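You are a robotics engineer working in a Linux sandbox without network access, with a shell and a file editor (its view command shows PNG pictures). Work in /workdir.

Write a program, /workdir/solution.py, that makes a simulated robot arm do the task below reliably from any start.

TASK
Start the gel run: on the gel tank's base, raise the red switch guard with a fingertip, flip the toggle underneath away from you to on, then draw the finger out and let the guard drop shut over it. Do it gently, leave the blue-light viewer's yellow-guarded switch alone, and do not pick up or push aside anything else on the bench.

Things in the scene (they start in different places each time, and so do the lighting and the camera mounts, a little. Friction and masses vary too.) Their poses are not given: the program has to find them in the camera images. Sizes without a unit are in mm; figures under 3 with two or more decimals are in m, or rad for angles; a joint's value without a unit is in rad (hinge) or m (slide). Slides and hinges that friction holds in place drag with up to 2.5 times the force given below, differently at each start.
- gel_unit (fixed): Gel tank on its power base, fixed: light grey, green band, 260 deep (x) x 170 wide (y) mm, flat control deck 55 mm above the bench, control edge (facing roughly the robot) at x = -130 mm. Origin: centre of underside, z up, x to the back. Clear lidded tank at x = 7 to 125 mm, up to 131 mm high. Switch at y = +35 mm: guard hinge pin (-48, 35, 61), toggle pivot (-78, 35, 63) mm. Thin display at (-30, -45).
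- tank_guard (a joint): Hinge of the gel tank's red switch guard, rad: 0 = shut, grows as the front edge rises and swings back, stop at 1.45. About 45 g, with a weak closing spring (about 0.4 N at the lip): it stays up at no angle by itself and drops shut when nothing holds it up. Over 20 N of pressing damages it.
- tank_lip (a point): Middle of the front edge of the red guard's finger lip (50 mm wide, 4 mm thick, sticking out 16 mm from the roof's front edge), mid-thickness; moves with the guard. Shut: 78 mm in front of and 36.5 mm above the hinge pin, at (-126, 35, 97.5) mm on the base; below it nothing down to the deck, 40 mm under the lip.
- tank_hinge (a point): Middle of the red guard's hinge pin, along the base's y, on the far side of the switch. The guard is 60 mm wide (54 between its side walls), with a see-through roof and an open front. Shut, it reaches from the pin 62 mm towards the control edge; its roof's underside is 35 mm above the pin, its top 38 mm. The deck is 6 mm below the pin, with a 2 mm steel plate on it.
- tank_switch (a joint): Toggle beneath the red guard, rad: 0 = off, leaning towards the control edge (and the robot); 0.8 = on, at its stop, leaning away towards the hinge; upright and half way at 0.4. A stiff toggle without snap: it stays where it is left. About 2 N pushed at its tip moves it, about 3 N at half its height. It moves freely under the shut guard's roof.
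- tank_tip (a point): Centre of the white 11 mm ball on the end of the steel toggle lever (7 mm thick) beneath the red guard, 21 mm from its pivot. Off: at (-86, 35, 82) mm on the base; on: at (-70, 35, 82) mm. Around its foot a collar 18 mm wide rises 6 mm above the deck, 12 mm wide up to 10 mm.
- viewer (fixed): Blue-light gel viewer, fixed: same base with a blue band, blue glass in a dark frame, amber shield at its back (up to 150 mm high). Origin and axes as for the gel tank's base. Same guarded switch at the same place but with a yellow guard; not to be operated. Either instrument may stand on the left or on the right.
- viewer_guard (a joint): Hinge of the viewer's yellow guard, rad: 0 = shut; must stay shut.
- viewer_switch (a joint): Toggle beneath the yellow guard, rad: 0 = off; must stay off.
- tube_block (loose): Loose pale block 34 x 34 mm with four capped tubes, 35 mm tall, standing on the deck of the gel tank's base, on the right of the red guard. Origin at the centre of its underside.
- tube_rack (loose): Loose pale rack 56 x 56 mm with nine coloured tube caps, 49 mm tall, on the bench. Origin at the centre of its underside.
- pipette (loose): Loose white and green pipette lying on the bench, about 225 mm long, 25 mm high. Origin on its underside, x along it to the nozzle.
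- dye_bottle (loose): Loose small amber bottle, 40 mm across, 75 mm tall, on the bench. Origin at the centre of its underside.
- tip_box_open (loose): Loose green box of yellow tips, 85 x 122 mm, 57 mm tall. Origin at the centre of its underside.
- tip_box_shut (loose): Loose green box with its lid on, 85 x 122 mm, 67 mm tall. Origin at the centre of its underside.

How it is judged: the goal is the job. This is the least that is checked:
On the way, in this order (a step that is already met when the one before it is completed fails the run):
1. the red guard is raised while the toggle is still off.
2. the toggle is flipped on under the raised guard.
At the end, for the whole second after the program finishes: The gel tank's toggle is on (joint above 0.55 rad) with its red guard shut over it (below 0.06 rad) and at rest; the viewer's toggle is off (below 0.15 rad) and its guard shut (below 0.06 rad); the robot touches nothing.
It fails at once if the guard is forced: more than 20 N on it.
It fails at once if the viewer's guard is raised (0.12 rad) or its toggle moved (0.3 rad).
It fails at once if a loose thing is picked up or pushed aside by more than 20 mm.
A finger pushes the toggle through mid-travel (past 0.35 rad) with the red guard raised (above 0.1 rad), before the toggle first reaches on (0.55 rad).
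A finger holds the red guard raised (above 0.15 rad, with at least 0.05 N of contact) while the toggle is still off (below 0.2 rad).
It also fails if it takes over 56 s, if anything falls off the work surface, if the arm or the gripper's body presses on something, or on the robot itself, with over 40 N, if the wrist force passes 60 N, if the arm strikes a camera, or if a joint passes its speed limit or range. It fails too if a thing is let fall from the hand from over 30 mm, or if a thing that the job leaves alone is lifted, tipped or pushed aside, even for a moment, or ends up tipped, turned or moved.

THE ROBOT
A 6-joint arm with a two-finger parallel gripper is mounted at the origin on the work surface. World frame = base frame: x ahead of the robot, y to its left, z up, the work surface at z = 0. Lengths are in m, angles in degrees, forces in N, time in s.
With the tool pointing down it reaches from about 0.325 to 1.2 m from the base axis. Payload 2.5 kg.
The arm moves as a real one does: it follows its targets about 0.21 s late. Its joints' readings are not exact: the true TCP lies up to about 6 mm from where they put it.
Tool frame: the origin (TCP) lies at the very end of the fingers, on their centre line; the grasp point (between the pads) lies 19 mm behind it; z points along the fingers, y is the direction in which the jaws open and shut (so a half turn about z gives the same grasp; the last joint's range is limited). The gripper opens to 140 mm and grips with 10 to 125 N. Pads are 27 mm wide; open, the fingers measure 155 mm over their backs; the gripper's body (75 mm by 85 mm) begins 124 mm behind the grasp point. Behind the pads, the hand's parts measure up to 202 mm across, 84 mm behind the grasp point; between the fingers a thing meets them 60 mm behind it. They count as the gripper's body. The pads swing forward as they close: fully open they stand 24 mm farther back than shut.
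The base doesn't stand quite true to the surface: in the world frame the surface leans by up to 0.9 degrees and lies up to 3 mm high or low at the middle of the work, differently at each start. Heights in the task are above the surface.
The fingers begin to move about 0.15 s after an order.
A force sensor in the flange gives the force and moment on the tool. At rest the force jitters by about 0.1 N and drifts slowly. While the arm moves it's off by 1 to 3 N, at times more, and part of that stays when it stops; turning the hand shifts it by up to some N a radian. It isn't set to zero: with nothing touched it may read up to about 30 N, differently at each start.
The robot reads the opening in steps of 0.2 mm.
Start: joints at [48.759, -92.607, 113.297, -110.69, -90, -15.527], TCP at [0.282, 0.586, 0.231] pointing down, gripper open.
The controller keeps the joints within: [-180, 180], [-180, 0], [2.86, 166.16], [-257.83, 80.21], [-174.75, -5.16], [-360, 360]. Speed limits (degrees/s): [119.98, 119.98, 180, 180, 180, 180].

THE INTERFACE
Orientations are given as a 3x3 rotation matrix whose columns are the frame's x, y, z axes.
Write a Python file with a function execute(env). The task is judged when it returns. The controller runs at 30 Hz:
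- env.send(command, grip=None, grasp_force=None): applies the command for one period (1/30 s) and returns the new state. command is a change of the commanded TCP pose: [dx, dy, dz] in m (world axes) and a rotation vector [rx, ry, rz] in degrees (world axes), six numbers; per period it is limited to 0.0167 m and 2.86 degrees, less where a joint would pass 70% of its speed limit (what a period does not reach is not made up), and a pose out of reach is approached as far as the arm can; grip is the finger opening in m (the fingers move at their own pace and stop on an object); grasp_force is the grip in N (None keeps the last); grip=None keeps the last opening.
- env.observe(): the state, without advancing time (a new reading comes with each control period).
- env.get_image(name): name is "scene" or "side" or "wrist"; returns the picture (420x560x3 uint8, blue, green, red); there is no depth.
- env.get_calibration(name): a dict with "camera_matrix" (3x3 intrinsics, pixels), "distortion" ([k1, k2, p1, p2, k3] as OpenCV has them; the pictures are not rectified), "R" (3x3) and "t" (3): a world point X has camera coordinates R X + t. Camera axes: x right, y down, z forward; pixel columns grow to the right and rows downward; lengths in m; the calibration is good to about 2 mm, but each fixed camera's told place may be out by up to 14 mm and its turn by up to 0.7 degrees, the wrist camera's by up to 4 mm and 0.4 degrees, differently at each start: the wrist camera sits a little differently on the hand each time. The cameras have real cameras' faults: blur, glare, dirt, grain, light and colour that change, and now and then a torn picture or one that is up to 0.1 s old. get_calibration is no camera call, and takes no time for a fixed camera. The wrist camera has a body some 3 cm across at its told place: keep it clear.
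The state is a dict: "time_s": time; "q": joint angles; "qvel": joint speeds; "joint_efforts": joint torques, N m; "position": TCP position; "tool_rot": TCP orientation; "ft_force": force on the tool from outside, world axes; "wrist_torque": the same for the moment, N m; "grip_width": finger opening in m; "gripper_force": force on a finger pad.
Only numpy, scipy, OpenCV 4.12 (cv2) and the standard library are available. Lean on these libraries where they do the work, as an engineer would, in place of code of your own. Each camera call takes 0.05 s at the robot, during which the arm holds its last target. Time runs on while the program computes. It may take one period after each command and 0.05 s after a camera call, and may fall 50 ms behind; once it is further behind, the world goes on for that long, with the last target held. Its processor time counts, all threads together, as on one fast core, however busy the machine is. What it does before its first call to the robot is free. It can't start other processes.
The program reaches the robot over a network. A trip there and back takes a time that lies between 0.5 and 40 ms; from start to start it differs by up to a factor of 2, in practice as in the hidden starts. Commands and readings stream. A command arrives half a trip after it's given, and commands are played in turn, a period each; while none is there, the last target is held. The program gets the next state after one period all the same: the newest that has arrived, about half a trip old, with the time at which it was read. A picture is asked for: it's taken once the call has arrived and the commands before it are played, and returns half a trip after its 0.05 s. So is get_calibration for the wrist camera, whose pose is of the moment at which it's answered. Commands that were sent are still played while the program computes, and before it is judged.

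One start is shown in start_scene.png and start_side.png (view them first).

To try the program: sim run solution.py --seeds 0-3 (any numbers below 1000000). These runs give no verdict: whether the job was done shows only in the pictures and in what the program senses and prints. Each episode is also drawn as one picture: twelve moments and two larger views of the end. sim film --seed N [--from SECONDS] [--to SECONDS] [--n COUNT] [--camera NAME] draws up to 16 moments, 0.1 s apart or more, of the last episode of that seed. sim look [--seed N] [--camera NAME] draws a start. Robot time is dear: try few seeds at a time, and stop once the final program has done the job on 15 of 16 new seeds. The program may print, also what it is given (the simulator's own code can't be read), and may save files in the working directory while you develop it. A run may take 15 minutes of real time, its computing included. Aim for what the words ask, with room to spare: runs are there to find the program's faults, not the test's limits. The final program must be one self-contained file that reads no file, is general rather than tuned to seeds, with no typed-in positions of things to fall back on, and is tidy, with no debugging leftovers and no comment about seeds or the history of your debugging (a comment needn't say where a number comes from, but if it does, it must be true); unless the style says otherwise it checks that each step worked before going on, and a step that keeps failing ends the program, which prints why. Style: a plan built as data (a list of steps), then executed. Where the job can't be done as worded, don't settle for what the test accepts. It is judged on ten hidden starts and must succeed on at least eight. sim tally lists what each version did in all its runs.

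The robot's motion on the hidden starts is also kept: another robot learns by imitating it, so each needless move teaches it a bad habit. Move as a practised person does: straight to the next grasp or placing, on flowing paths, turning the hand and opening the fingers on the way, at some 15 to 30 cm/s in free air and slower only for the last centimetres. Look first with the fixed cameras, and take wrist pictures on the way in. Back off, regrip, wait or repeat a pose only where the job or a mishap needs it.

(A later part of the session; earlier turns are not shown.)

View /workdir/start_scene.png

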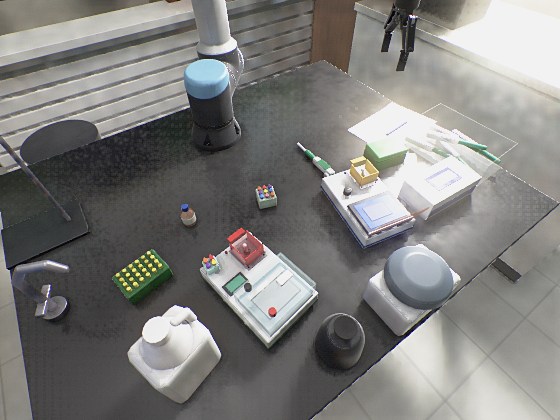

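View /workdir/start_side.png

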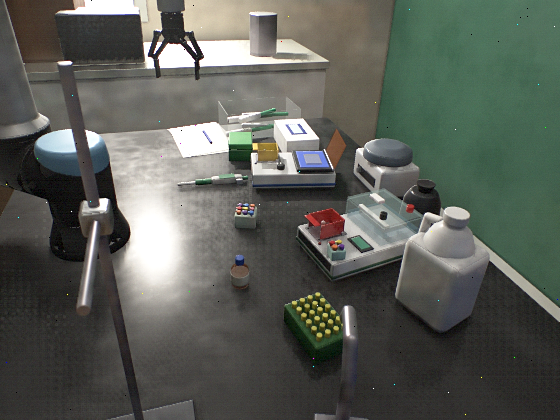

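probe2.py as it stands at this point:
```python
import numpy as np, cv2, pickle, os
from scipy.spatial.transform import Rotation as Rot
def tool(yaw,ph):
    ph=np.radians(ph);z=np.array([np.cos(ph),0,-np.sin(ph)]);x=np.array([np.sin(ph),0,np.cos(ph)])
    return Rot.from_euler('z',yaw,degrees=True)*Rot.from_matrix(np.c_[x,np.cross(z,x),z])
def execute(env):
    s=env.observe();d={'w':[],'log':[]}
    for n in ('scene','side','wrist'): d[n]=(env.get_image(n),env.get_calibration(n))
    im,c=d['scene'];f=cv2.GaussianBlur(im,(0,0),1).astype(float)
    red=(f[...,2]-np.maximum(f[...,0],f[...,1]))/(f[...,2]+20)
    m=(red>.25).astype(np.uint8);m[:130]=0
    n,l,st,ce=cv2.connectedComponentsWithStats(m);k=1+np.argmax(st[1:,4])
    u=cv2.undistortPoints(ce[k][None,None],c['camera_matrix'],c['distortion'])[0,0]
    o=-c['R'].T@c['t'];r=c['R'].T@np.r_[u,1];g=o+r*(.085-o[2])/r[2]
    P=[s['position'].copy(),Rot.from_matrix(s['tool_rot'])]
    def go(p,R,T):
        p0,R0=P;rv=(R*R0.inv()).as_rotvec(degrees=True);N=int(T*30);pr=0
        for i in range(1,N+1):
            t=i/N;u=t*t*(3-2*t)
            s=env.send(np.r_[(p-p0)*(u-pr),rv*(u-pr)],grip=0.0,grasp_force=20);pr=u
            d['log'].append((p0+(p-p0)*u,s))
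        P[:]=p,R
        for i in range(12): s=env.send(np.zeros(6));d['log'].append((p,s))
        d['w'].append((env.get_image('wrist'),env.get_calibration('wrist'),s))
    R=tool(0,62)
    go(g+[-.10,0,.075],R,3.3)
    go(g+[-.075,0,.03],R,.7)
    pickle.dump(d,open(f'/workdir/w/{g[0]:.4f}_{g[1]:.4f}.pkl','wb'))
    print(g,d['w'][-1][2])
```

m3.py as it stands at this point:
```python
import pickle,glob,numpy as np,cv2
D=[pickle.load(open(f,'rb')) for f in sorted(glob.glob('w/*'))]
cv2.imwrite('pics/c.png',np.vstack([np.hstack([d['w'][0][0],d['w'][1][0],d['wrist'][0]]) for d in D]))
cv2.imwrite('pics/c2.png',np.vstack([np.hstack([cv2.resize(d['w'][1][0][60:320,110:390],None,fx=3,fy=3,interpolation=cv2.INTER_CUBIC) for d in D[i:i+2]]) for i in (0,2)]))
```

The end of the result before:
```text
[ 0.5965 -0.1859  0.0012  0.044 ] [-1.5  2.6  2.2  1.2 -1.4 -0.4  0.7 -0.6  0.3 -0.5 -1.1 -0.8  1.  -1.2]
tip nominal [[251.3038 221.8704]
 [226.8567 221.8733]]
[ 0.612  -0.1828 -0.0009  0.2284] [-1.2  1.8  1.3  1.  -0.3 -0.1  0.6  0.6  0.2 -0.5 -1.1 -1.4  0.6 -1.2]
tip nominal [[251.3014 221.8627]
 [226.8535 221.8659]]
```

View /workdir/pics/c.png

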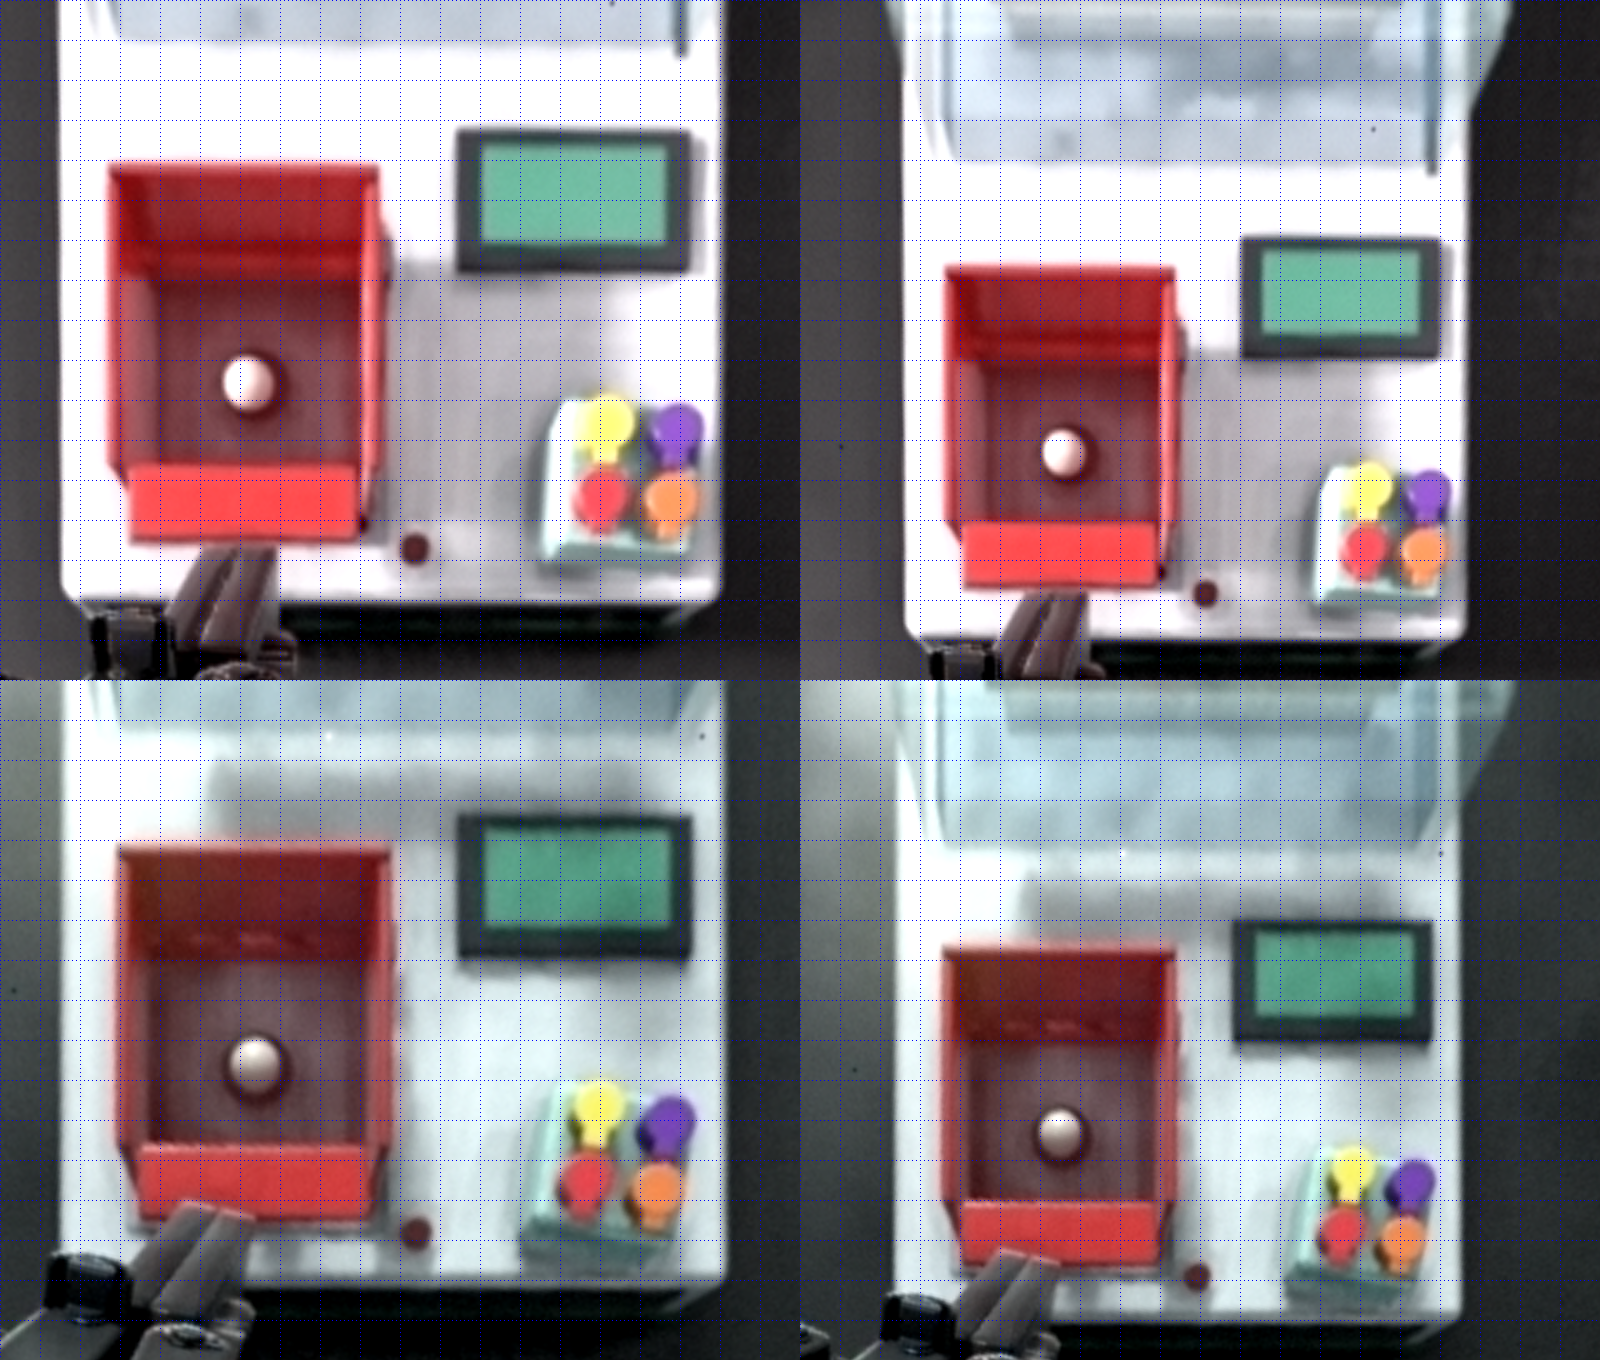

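```bash
cd /workdir; mkdir -p w2; python3 - <<'E'
s=open('probe2.py').read()
s=s.replace("""    R=tool(0,62)
    go(g+[-.10,0,.075],R,3.3)
    go(g+[-.075,0,.03],R,.7)
""","""    R=tool(0,68)
    go(g+[-.10,0,.075],R,3.3)
    for o in ([-.07,.08,.06],[-.07,-.08,.06],[.0,0,.07],[-.04,0,.16],[-.085,0,.01]): go(g+o,R,.9)
""").replace('/w/','/w2/').replace("print(g,d['w'][-1][2])","print(g)")
open('probe3.py','w').write(s)
E
sim run probe3.py --seeds 2-3
cat > m3.py <<'E'
import pickle,glob,numpy as np,cv2
D=[pickle.load(open(f,'rb')) for f in sorted(glob.glob('w2/*'))]
cv2.imwrite('pics/c.png',np.vstack([np.hstack([w[0] for w in d['w'][i:i+3]]) for d in D for i in (0,3)]))
d=D[0]
t=np.array([s['time_s'] for p,s in d['log']]);P=np.array([p for p,s in d['log']]);Q=np.array([s['position'] for p,s in d['log']]);F=np.array([s['ft_force'] for p,s in d['log']])
for i in range(108,195): print(i,round(t[i],3),(P[i]*1e3).round(1),(Q[i]*1e3).round(1),F[i].round(1))
E
python3 m3.py
```

View /workdir/pics/c.png

```text
seed 2: ran (12.0 s)
  peaks (forces smoothed over 0.04 s; joint_speed as a share of its limit): {'wrist_N': 1.22, 'joint_speed': 0.32}
  printed:
    [0.53468059 0.23550829 0.085     ]
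seed 3: ran (11.98 s)
  peaks (forces smoothed over 0.04 s; joint_speed as a share of its limit): {'wrist_N': 1.22, 'joint_speed': 0.58}
  printed:
    [ 0.52557042 -0.15768535  0.085     ]
seed 2 drawn, picture: /workdir/pics/film_14_2.png
seed 3 drawn, picture: /workdir/pics/film_14_3.png
2 run
108 3.792 [ 425.6 -157.7  160. ] [ 425.5 -157.2  160. ] [ 5.9 -1.2  0.5]
109 3.825 [ 425.6 -157.7  160. ] [ 425.5 -157.3  160. ] [ 5.7 -1.2  0.5]
110 3.858 [ 425.6 -157.7  160. ] [ 425.5 -157.4  160. ] [ 5.1 -0.8  0.5]
111 3.95 [ 425.7 -157.4  159.9] [ 425.6 -157.6  160. ] [ 5.9 -0.9  0.4]
112 3.983 [ 426.  -156.4  159.8] [ 425.6 -157.6  160. ] [ 5.4 -0.9  0.5]
113 4.017 [ 426.6 -154.9  159.5] [ 425.6 -157.5  160. ] [ 5.9 -0.8  0.5]
114 4.05 [ 427.4 -152.9  159.1] [ 425.7 -157.4  160. ] [ 5.1 -1.3  0.8]
115 4.083 [ 428.3 -150.5  158.6] [ 425.8 -157.1  159.9] [ 4.8 -1.3  1.2]
116 4.117 [ 429.4 -147.6  158.1] [ 426.  -156.5  159.8] [ 5.5 -2.1  1.3]
117 4.15 [ 430.6 -144.3  157.5] [ 426.4 -155.5  159.6] [ 5.8 -2.4  0.5]
118 4.183 [ 431.9 -140.8  156.8] [ 426.9 -154.2  159.4] [ 6.1 -1.8  0. ]
119 4.217 [ 433.3 -136.9  156.1] [ 427.6 -152.5  159.1] [ 6.5 -2.3  1.1]
120 4.25 [ 434.9 -132.9  155.4] [ 428.4 -150.5  158.7] [ 5.9 -2.2  0.9]
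121 4.283 [ 436.5 -128.7  154.6] [ 429.3 -148.   158.2] [ 5.4 -2.2  1.2]
122 4.317 [ 438.1 -124.3  153.7] [ 430.4 -145.3  157.7] [ 5.6 -2.2  0.6]
123 4.35 [ 439.7 -119.9  152.9] [ 431.6 -142.2  157.1] [ 5.3 -2.8  0.6]
124 4.383 [ 441.4 -115.5  152.1] [ 432.8 -138.8  156.5] [ 4.9 -2.9  0.9]
125 4.417 [ 443.1 -111.   151.3] [ 434.2 -135.2  155.8] [ 5.7 -1.4  1.1]
126 4.45 [ 444.7 -106.7  150.4] [ 435.7 -131.4  155. ] [ 5.2 -2.   1.6]
127 4.483 [ 446.3 -102.5  149.6] [ 437.2 -127.5  154.3] [ 6.  -1.5  1.6]
128 4.517 [447.8 -98.4 148.9] [ 438.7 -123.4  153.5] [ 5.5 -1.5  0.6]
129 4.55 [449.2 -94.6 148.2] [ 440.3 -119.3  152.7] [ 6.2 -1.1  1. ]
130 4.583 [450.6 -91.  147.5] [ 441.8 -115.1  151.9] [ 6.  -1.9  1.7]
131 4.617 [451.8 -87.8 146.9] [ 443.4 -111.   151.2] [ 6.2 -1.1  0.4]
132 4.65 [452.9 -84.9 146.4] [ 444.9 -107.   150.4] [ 5.5 -1.1  0.6]
133 4.683 [453.8 -82.4 145.9] [ 446.3 -103.1  149.7] [ 6.  -2.   0.5]
134 4.717 [454.5 -80.4 145.5] [447.7 -99.3 149. ] [ 5.9 -0.6  0.7]
135 4.75 [455.1 -78.9 145.2] [449.  -95.8 148.3] [ 6.6 -1.5  0.3]
136 4.783 [455.5 -78.  145.1] [450.2 -92.5 147.7] [ 6.1 -2.   0.9]
137 4.817 [455.6 -77.7 145. ] [451.3 -89.5 147.1] [ 5.6 -0.1  1. ]
138 4.85 [455.6 -77.7 145. ] [452.2 -86.9 146.6] [ 5.9 -0.7 -0.1]
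139 4.883 [455.6 -77.7 145. ] [453.  -84.8 146.2] [ 5.9 -1.   0.5]
140 4.917 [455.6 -77.7 145. ] [453.6 -83.  145.9] [ 5.8 -1.6 -0. ]
141 4.95 [455.6 -77.7 145. ] [454.1 -81.6 145.7] [ 5.1 -1.4  0.3]
142 4.983 [455.6 -77.7 145. ] [454.5 -80.6 145.5] [ 5.1 -1.1 -0.3]
143 5.017 [455.6 -77.7 145. ] [454.8 -79.8 145.3] [ 6.1 -1.6  0.2]
144 5.05 [455.6 -77.7 145. ] [455.  -79.2 145.2] [ 6.6 -1.7  0.2]
145 5.083 [455.6 -77.7 145. ] [455.1 -78.8 145.2] [ 6.9 -2.1  0.7]
146 5.117 [455.6 -77.7 145. ] [455.3 -78.5 145.1] [ 6.9 -1.9  0.8]
147 5.15 [455.6 -77.7 145. ] [455.3 -78.3 145.1] [ 6.5 -1.8  0.3]
148 5.183 [455.6 -77.7 145. ] [455.4 -78.1 145.1] [ 6.5 -1.6  0. ]
149 5.217 [455.6 -77.7 145. ] [455.5 -78.  145. ] [ 6.1 -1.5  0.1]
150 5.3 [455.6 -78.3 145. ] [455.5 -77.8 145. ] [ 6.1 -1.4  0.1]
151 5.333 [455.6 -80.2 145. ] [455.5 -77.8 145. ] [ 6.6 -1.1  0.3]
152 5.367 [455.6 -83.2 145. ] [455.6 -77.9 145. ] [ 6.4 -1.   0.6]
153 5.4 [455.6 -87.2 145. ] [455.5 -78.2 145. ] [ 6.3 -0.9  0.6]
154 5.433 [455.6 -92.1 145. ] [455.5 -78.9 145. ] [ 6.3 -0.6  0.8]
155 5.467 [455.6 -97.9 145. ] [455.6 -80.1 145. ] [ 6.1 -0.3  0.7]
156 5.5 [ 455.6 -104.4  145. ] [455.6 -82.  145. ] [ 5.9 -0.7 -0.1]
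157 5.533 [ 455.6 -111.5  145. ] [455.6 -84.6 145. ] [6.  0.2 0.7]
158 5.567 [ 455.6 -119.2  145. ] [455.6 -88.  145. ] [6.5 0.1 1.2]
159 5.6 [ 455.6 -127.3  145. ] [455.7 -92.2 145. ] [ 6.2 -0.7  0.4]
160 5.633 [ 455.6 -135.7  145. ] [455.8 -97.  145. ] [ 6.1 -0.8  0.7]
161 5.667 [ 455.6 -144.4  145. ] [ 455.8 -102.6  145. ] [ 5.6 -0.4  1.6]
162 5.7 [ 455.6 -153.2  145. ] [ 455.9 -108.7  145. ] [5.8 0.7 1.4]
163 5.733 [ 455.6 -162.1  145. ] [ 456.  -115.4  145. ] [ 5.5 -0.8  2.1]
164 5.767 [ 455.6 -171.   145. ] [ 456.1 -122.6  145. ] [ 5.8 -0.9  1.2]
165 5.8 [ 455.6 -179.7  145. ] [ 456.2 -130.2  145.1] [ 5.7 -1.3  0.3]
166 5.833 [ 455.6 -188.1  145. ] [ 456.3 -138.2  145.1] [ 5.8 -1.5  0.3]
167 5.867 [ 455.6 -196.2  145. ] [ 456.3 -146.3  145.1] [ 6.4 -0.   0.5]
168 5.9 [ 455.6 -203.9  145. ] [ 456.4 -154.5  145.2] [ 4.9 -0.9  0.5]
169 5.933 [ 455.6 -211.   145. ] [ 456.4 -162.8  145.2] [ 6.6 -0.8  1.6]
170 5.967 [ 455.6 -217.5  145. ] [ 456.4 -171.1  145.2] [ 5.8 -0.4  1.5]
171 6.0 [ 455.6 -223.3  145. ] [ 456.4 -179.2  145.3] [ 4.9 -1.3  0. ]
172 6.033 [ 455.6 -228.2  145. ] [ 456.4 -187.   145.3] [ 5.5 -2.   0.8]
173 6.067 [ 455.6 -232.2  145. ] [ 456.3 -194.5  145.3] [ 6.3 -2.9  0.9]
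174 6.1 [ 455.6 -235.2  145. ] [ 456.3 -201.6  145.3] [ 6.4 -2.7  0.6]
175 6.133 [ 455.6 -237.   145. ] [ 456.2 -208.1  145.3] [ 6.  -2.7  0.5]
176 6.167 [ 455.6 -237.7  145. ] [ 456.2 -214.   145.3] [ 6.  -2.9  1.5]
177 6.2 [ 455.6 -237.7  145. ] [ 456.1 -219.2  145.2] [ 5.7 -3.9  0.7]
178 6.233 [ 455.6 -237.7  145. ] [ 456.  -223.6  145.2] [ 5.  -3.   1.7]
179 6.267 [ 455.6 -237.7  145. ] [ 455.9 -227.1  145.2] [ 6.  -1.7  0.5]
180 6.3 [ 455.6 -237.7  145. ] [ 455.8 -229.8  145.1] [ 6.3 -2.6  1.2]
181 6.333 [ 455.6 -237.7  145. ] [ 455.8 -231.9  145.1] [ 5.7 -1.9  0.1]
182 6.367 [ 455.6 -237.7  145. ] [ 455.7 -233.4  145.1] [ 5.6 -1.5  0.4]
183 6.4 [ 455.6 -237.7  145. ] [ 455.7 -234.5  145. ] [ 6.  -1.4  0.4]
184 6.433 [ 455.6 -237.7  145. ] [ 455.6 -235.4  145. ] [ 5.9 -2.1  1. ]
185 6.467 [ 455.6 -237.7  145. ] [ 455.6 -236.   145. ] [ 6.2 -1.4  1. ]
186 6.5 [ 455.6 -237.7  145. ] [ 455.6 -236.5  145. ] [ 5.9 -1.1  1. ]
187 6.533 [ 455.6 -237.7  145. ] [ 455.6 -236.8  145. ] [ 5.5 -1.1  1.7]
188 6.567 [ 455.6 -237.7  145. ] [ 455.6 -237.1  145. ] [ 5.8 -0.8  1.6]
189 6.658 [ 455.9 -237.4  145. ] [ 455.6 -237.4  145. ] [ 5.9 -0.5  1.6]
190 6.692 [ 456.7 -236.4  145.2] [ 455.6 -237.5  145. ] [ 5.7 -0.7  1.5]
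191 6.725 [ 458.  -234.9  145.3] [ 455.7 -237.5  145. ] [ 6.  -0.8  1.5]
192 6.758 [ 459.7 -232.9  145.6] [ 455.8 -237.3  145. ] [ 6.  -0.9  1.4]
193 6.792 [ 461.9 -230.5  145.9] [ 456.1 -237.   145.1] [ 5.4 -1.2  1. ]
194 6.825 [ 464.4 -227.6  146.3] [ 456.6 -236.4  145.1] [ 4.9 -2.1  0.3]
```

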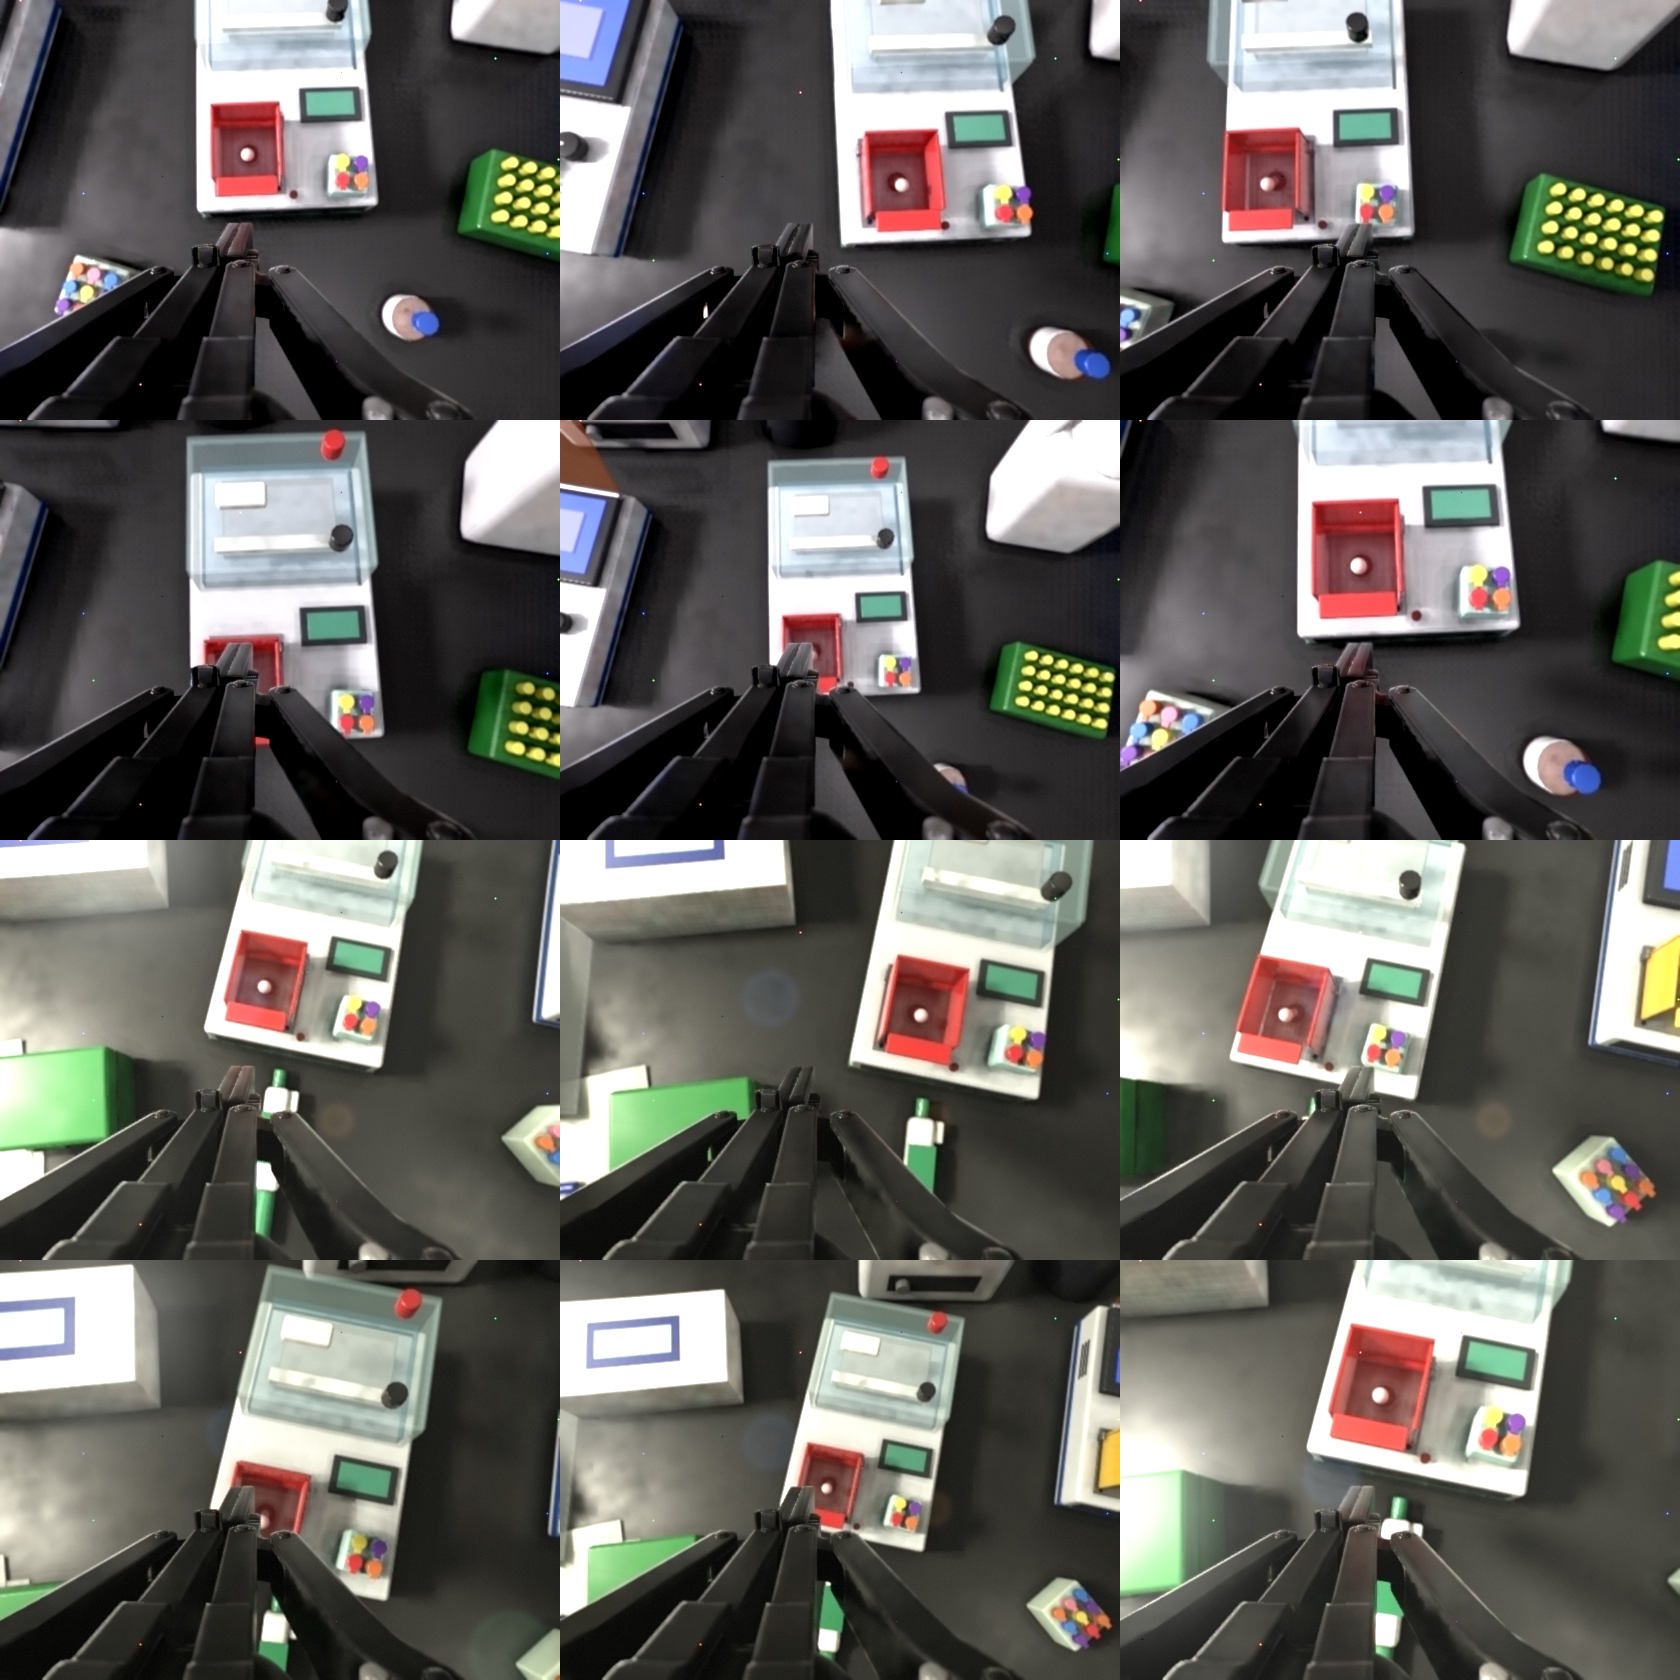

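```bash
cd /workdir; cat > v1.py <<'E'
import pickle,glob,numpy as np,cv2
from scipy.optimize import least_squares
np.set_printoptions(precision=2,suppress=True,linewidth=150)
D=[pickle.load(open(f,'rb')) for f in sorted(glob.glob('w2/*'))]
def Rz(a): return np.array([[np.cos(a),-np.sin(a),0],[np.sin(a),np.cos(a),0],[0,0,1]])
def proj(c,X): return cv2.projectPoints(X,cv2.Rodrigues(c['R'])[0],c['t'],c['camera_matrix'],c['distortion'])[0][:,0]
G0=dict(dl=85,dr=-85,df=-130,dz=55,gb=-45,gz=99,gl=65,ll=60,lr=10,lf=-126,lz=98,sb=-12,sf=-48,sl=-15,sr=-75,sz=57,wb=-17,wf=-42,wl=-21,wr=-69,wz=58)
def model(g):
    g=type('G',(),g)
    # a,b,inward normal (toward high value),channel
    return [((-115,g.dl,g.dz),(-15,g.dl,g.dz),(0,-1,0),0),((-70,g.dr,g.dz),(-5,g.dr,g.dz),(0,1,0),0),((g.df,-70,g.dz),(g.df,0,g.dz),(1,0,0),0),
    ((g.gb,10,g.gz),(g.gb,60,g.gz),(-1,0,0),1),((-105,g.gl,g.gz),(-52,g.gl,g.gz),(0,-1,0),1),((g.lf,14,g.lz),(g.lf,56,g.lz),(1,0,0),1),
    ((-124,g.ll,g.lz),(-118,g.ll,g.lz),(0,-1,0),1),((-124,g.lr,g.lz),(-118,g.lr,g.lz),(0,1,0),1),
    ((g.sb,-20,g.sz),(g.sb,-70,g.sz),(1,0,0),0),((g.sf,-20,g.sz),(g.sf,-70,g.sz),(-1,0,0),0),((-16,g.sl,g.sz),(-44,g.sl,g.sz),(0,1,0),0),((-16,g.sr,g.sz),(-44,g.sr,g.sz),(0,-1,0),0),
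    ((g.wb,-25,g.wz),(g.wb,-65,g.wz),(-1,0,0),0),((g.wf,-25,g.wz),(g.wf,-65,g.wz),(1,0,0),0),((-21,g.wl,g.wz),(-38,g.wl,g.wz),(0,-1,0),0),((-21,g.wr,g.wz),(-38,g.wr,g.wz),(0,1,0),0)]
N=8
def pts(g):
    m=model(g);return np.vstack([np.linspace(a,b,N) for a,b,_,_ in m])/1e3
m=model(G0);T=np.repeat([np.subtract(b,a)/np.linalg.norm(np.subtract(b,a)) for a,b,_,_ in m],N,0);NN=np.repeat([e[2] for e in m],N,0);CH=np.repeat([e[3] for e in m],N)
def W(x,X): return X@Rz(x[3]).T+x[:3]
def meas(im,c,x,g,R):
    f=cv2.GaussianBlur(im.astype(np.float32),(0,0),.8);ch=np.dstack([f[...,1],f[...,2]-f[...,1]])
    X=pts(g);u=proj(c,W(x,X));t=proj(c,W(x,X+T*1e-3))-u;n=np.c_[-t[:,1],t[:,0]];n/=np.linalg.norm(n,axis=1)[:,None]
    n*=np.sign(((proj(c,W(x,X+NN*1e-3))-u)*n).sum(1))[:,None]
    s=np.arange(-R,R+.01,.25);mp=(u[:,None]+s[None,:,None]*n[:,None]).astype(np.float32)
    p=cv2.remap(ch,mp,None,cv2.INTER_CUBIC)[np.arange(len(u)),:,CH];d=p[:,4:]-p[:,:-4];k=d.argmax(1)
    return u+s[k+2][:,None]*n,n,d.max(1)>6
res=[]
for d,x in zip(D,([.597,-.186,.005,.044],[.612,.213,.005,-.19])):
    x=np.array(x);g=dict(G0);free=[k for k in G0 if k not in('lf','dl','dz')]
    for it,R in enumerate((14,10,6,4,3,3,3)):
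        Ms=[]
        for j,(im,c,s) in enumerate(d['w']):
            q,n,ok=meas(im,c,x,g,R);e=np.arange(len(ok))//N
            if j in(3,4): ok&=~np.isin(e,[2,4,5,6,7,3] if j==3 else [2,5,6,7,4]);
            if j==3: ok&=e!=0
            if j==2: ok&=~np.isin(e,[2,4])
            if j==1: ok&=~np.isin(e,[4,6])
            Ms.append((c,q,n,ok))
        fr=free if it>2 else []
        def f(v):
            gg=dict(g);gg.update(zip(fr,v[4:]));X=W(v,pts(gg))
            return np.concatenate([((proj(c,X)-q)*n).sum(1)[ok] for c,q,n,ok in Ms]+[[.3*(gg[k]-G0[k]) for k in fr]])
        r=least_squares(f,np.r_[x,[g[k] for k in fr]],loss='soft_l1',f_scale=.4,x_scale='jac');x=r.x[:4];g.update(zip(fr,r.x[4:]))
        print(it,x*1e3,np.median(abs(r.fun)))
    print({k:round(float(v),1) for k,v in g.items()})
    # blobs: ball and knob
    for nm,X0,js in(('ball',[-86,35,82],(0,1,2,5)),('knob',[112,-50,138],(3,4))):
        obs=[]
        for j in js:
            im,c,s=d['w'][j];u=proj(c,W(x,np.array([X0])/1e3))[0];f_=im.astype(float);v=f_[...,1] if nm=='ball' else f_[...,2]-f_[...,1]
            r_=11 if nm=='ball' else 30
            for _ in range(4):
                yy,xx=np.mgrid[:420,:560];mk=np.hypot(xx-u[0],yy-u[1])<r_;th=v[mk].min()+.4*np.ptp(v[mk]);w=mk&(v>th);u=np.array([xx[w].mean(),yy[w].mean()])
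            obs.append((c,u))
        r=least_squares(lambda X:np.concatenate([proj(c,W(x,X[None]/1e3))[0]-u for c,u in obs]),np.array(X0,float));print(nm,r.x,r.fun)
E
python3 v1.py
```

```text
0 [ 597.29 -184.83   -2.38   44.43] 0.6395525633936769
1 [ 597.53 -184.39   -3.35   46.96] 0.652491967379043
2 [ 597.55 -184.34   -3.41   47.18] 0.696135494659752
3 [ 597.09 -183.26   -7.54   41.33] 0.35481091757444544
4 [ 597.08 -183.25   -7.53   41.28] 0.2848033747017229
5 [ 597.11 -183.23   -7.58   41.27] 0.30977331841637207
6 [ 597.06 -183.26   -7.56   41.2 ] 0.2774138743383693
{'dl': 85.0, 'dr': -86.0, 'df': -129.4, 'dz': 55.0, 'gb': -44.0, 'gz': 102.9, 'gl': 62.5, 'll': 57.8, 'lr': 8.1, 'lf': -126.0, 'lz': 102.2, 'sb': -11.5, 'sf': -47.7, 'sl': -16.6, 'sr': -76.2, 'sz': 61.8, 'wb': -17.5, 'wf': -41.8, 'wl': -22.8, 'wr': -68.8, 'wz': 64.9}
ball [-86.11  33.68  88.93] [-0.4   0.54  0.34 -0.77  0.36  0.64 -0.27 -0.32]
knob [106.86 -46.32 127.06] [-0.23 -0.12  0.3   0.16]
0 [ 613.8   224.43   -0.37 -212.26] 1.0036181973475324
1 [ 613.76  225.83   -0.87 -199.16] 0.6334810974070036
2 [ 613.63  225.97    0.98 -198.32] 0.6815960842489891
3 [ 614.16  225.58   -1.61 -204.3 ] 0.2727950981991978
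4 [ 614.53  225.3    -2.41 -210.25] 0.2548621828049839
5 [ 615.09  224.91   -2.5  -219.83] 0.27902992322387876
6 [ 615.24  224.56   -2.76 -220.59] 0.260340443305875
{'dl': 85.0, 'dr': -85.0, 'df': -131.0, 'dz': 55.0, 'gb': -44.4, 'gz': 96.3, 'gl': 65.0, 'll': 60.0, 'lr': 10.0, 'lf': -126.0, 'lz': 98.0, 'sb': -14.1, 'sf': -47.9, 'sl': -15.6, 'sr': -74.9, 'sz': 61.6, 'wb': -17.0, 'wf': -36.1, 'wl': -21.0, 'wr': -68.5, 'wz': 58.3}
ball [-96.67  28.55 113.73] [ 7.62  3.03 -6.21 -0.43 -5.74  1.64  4.01 -3.33]
knob [275.92 -63.78 -52.68] [-4.55 -3.23  5.41  3.84]
```

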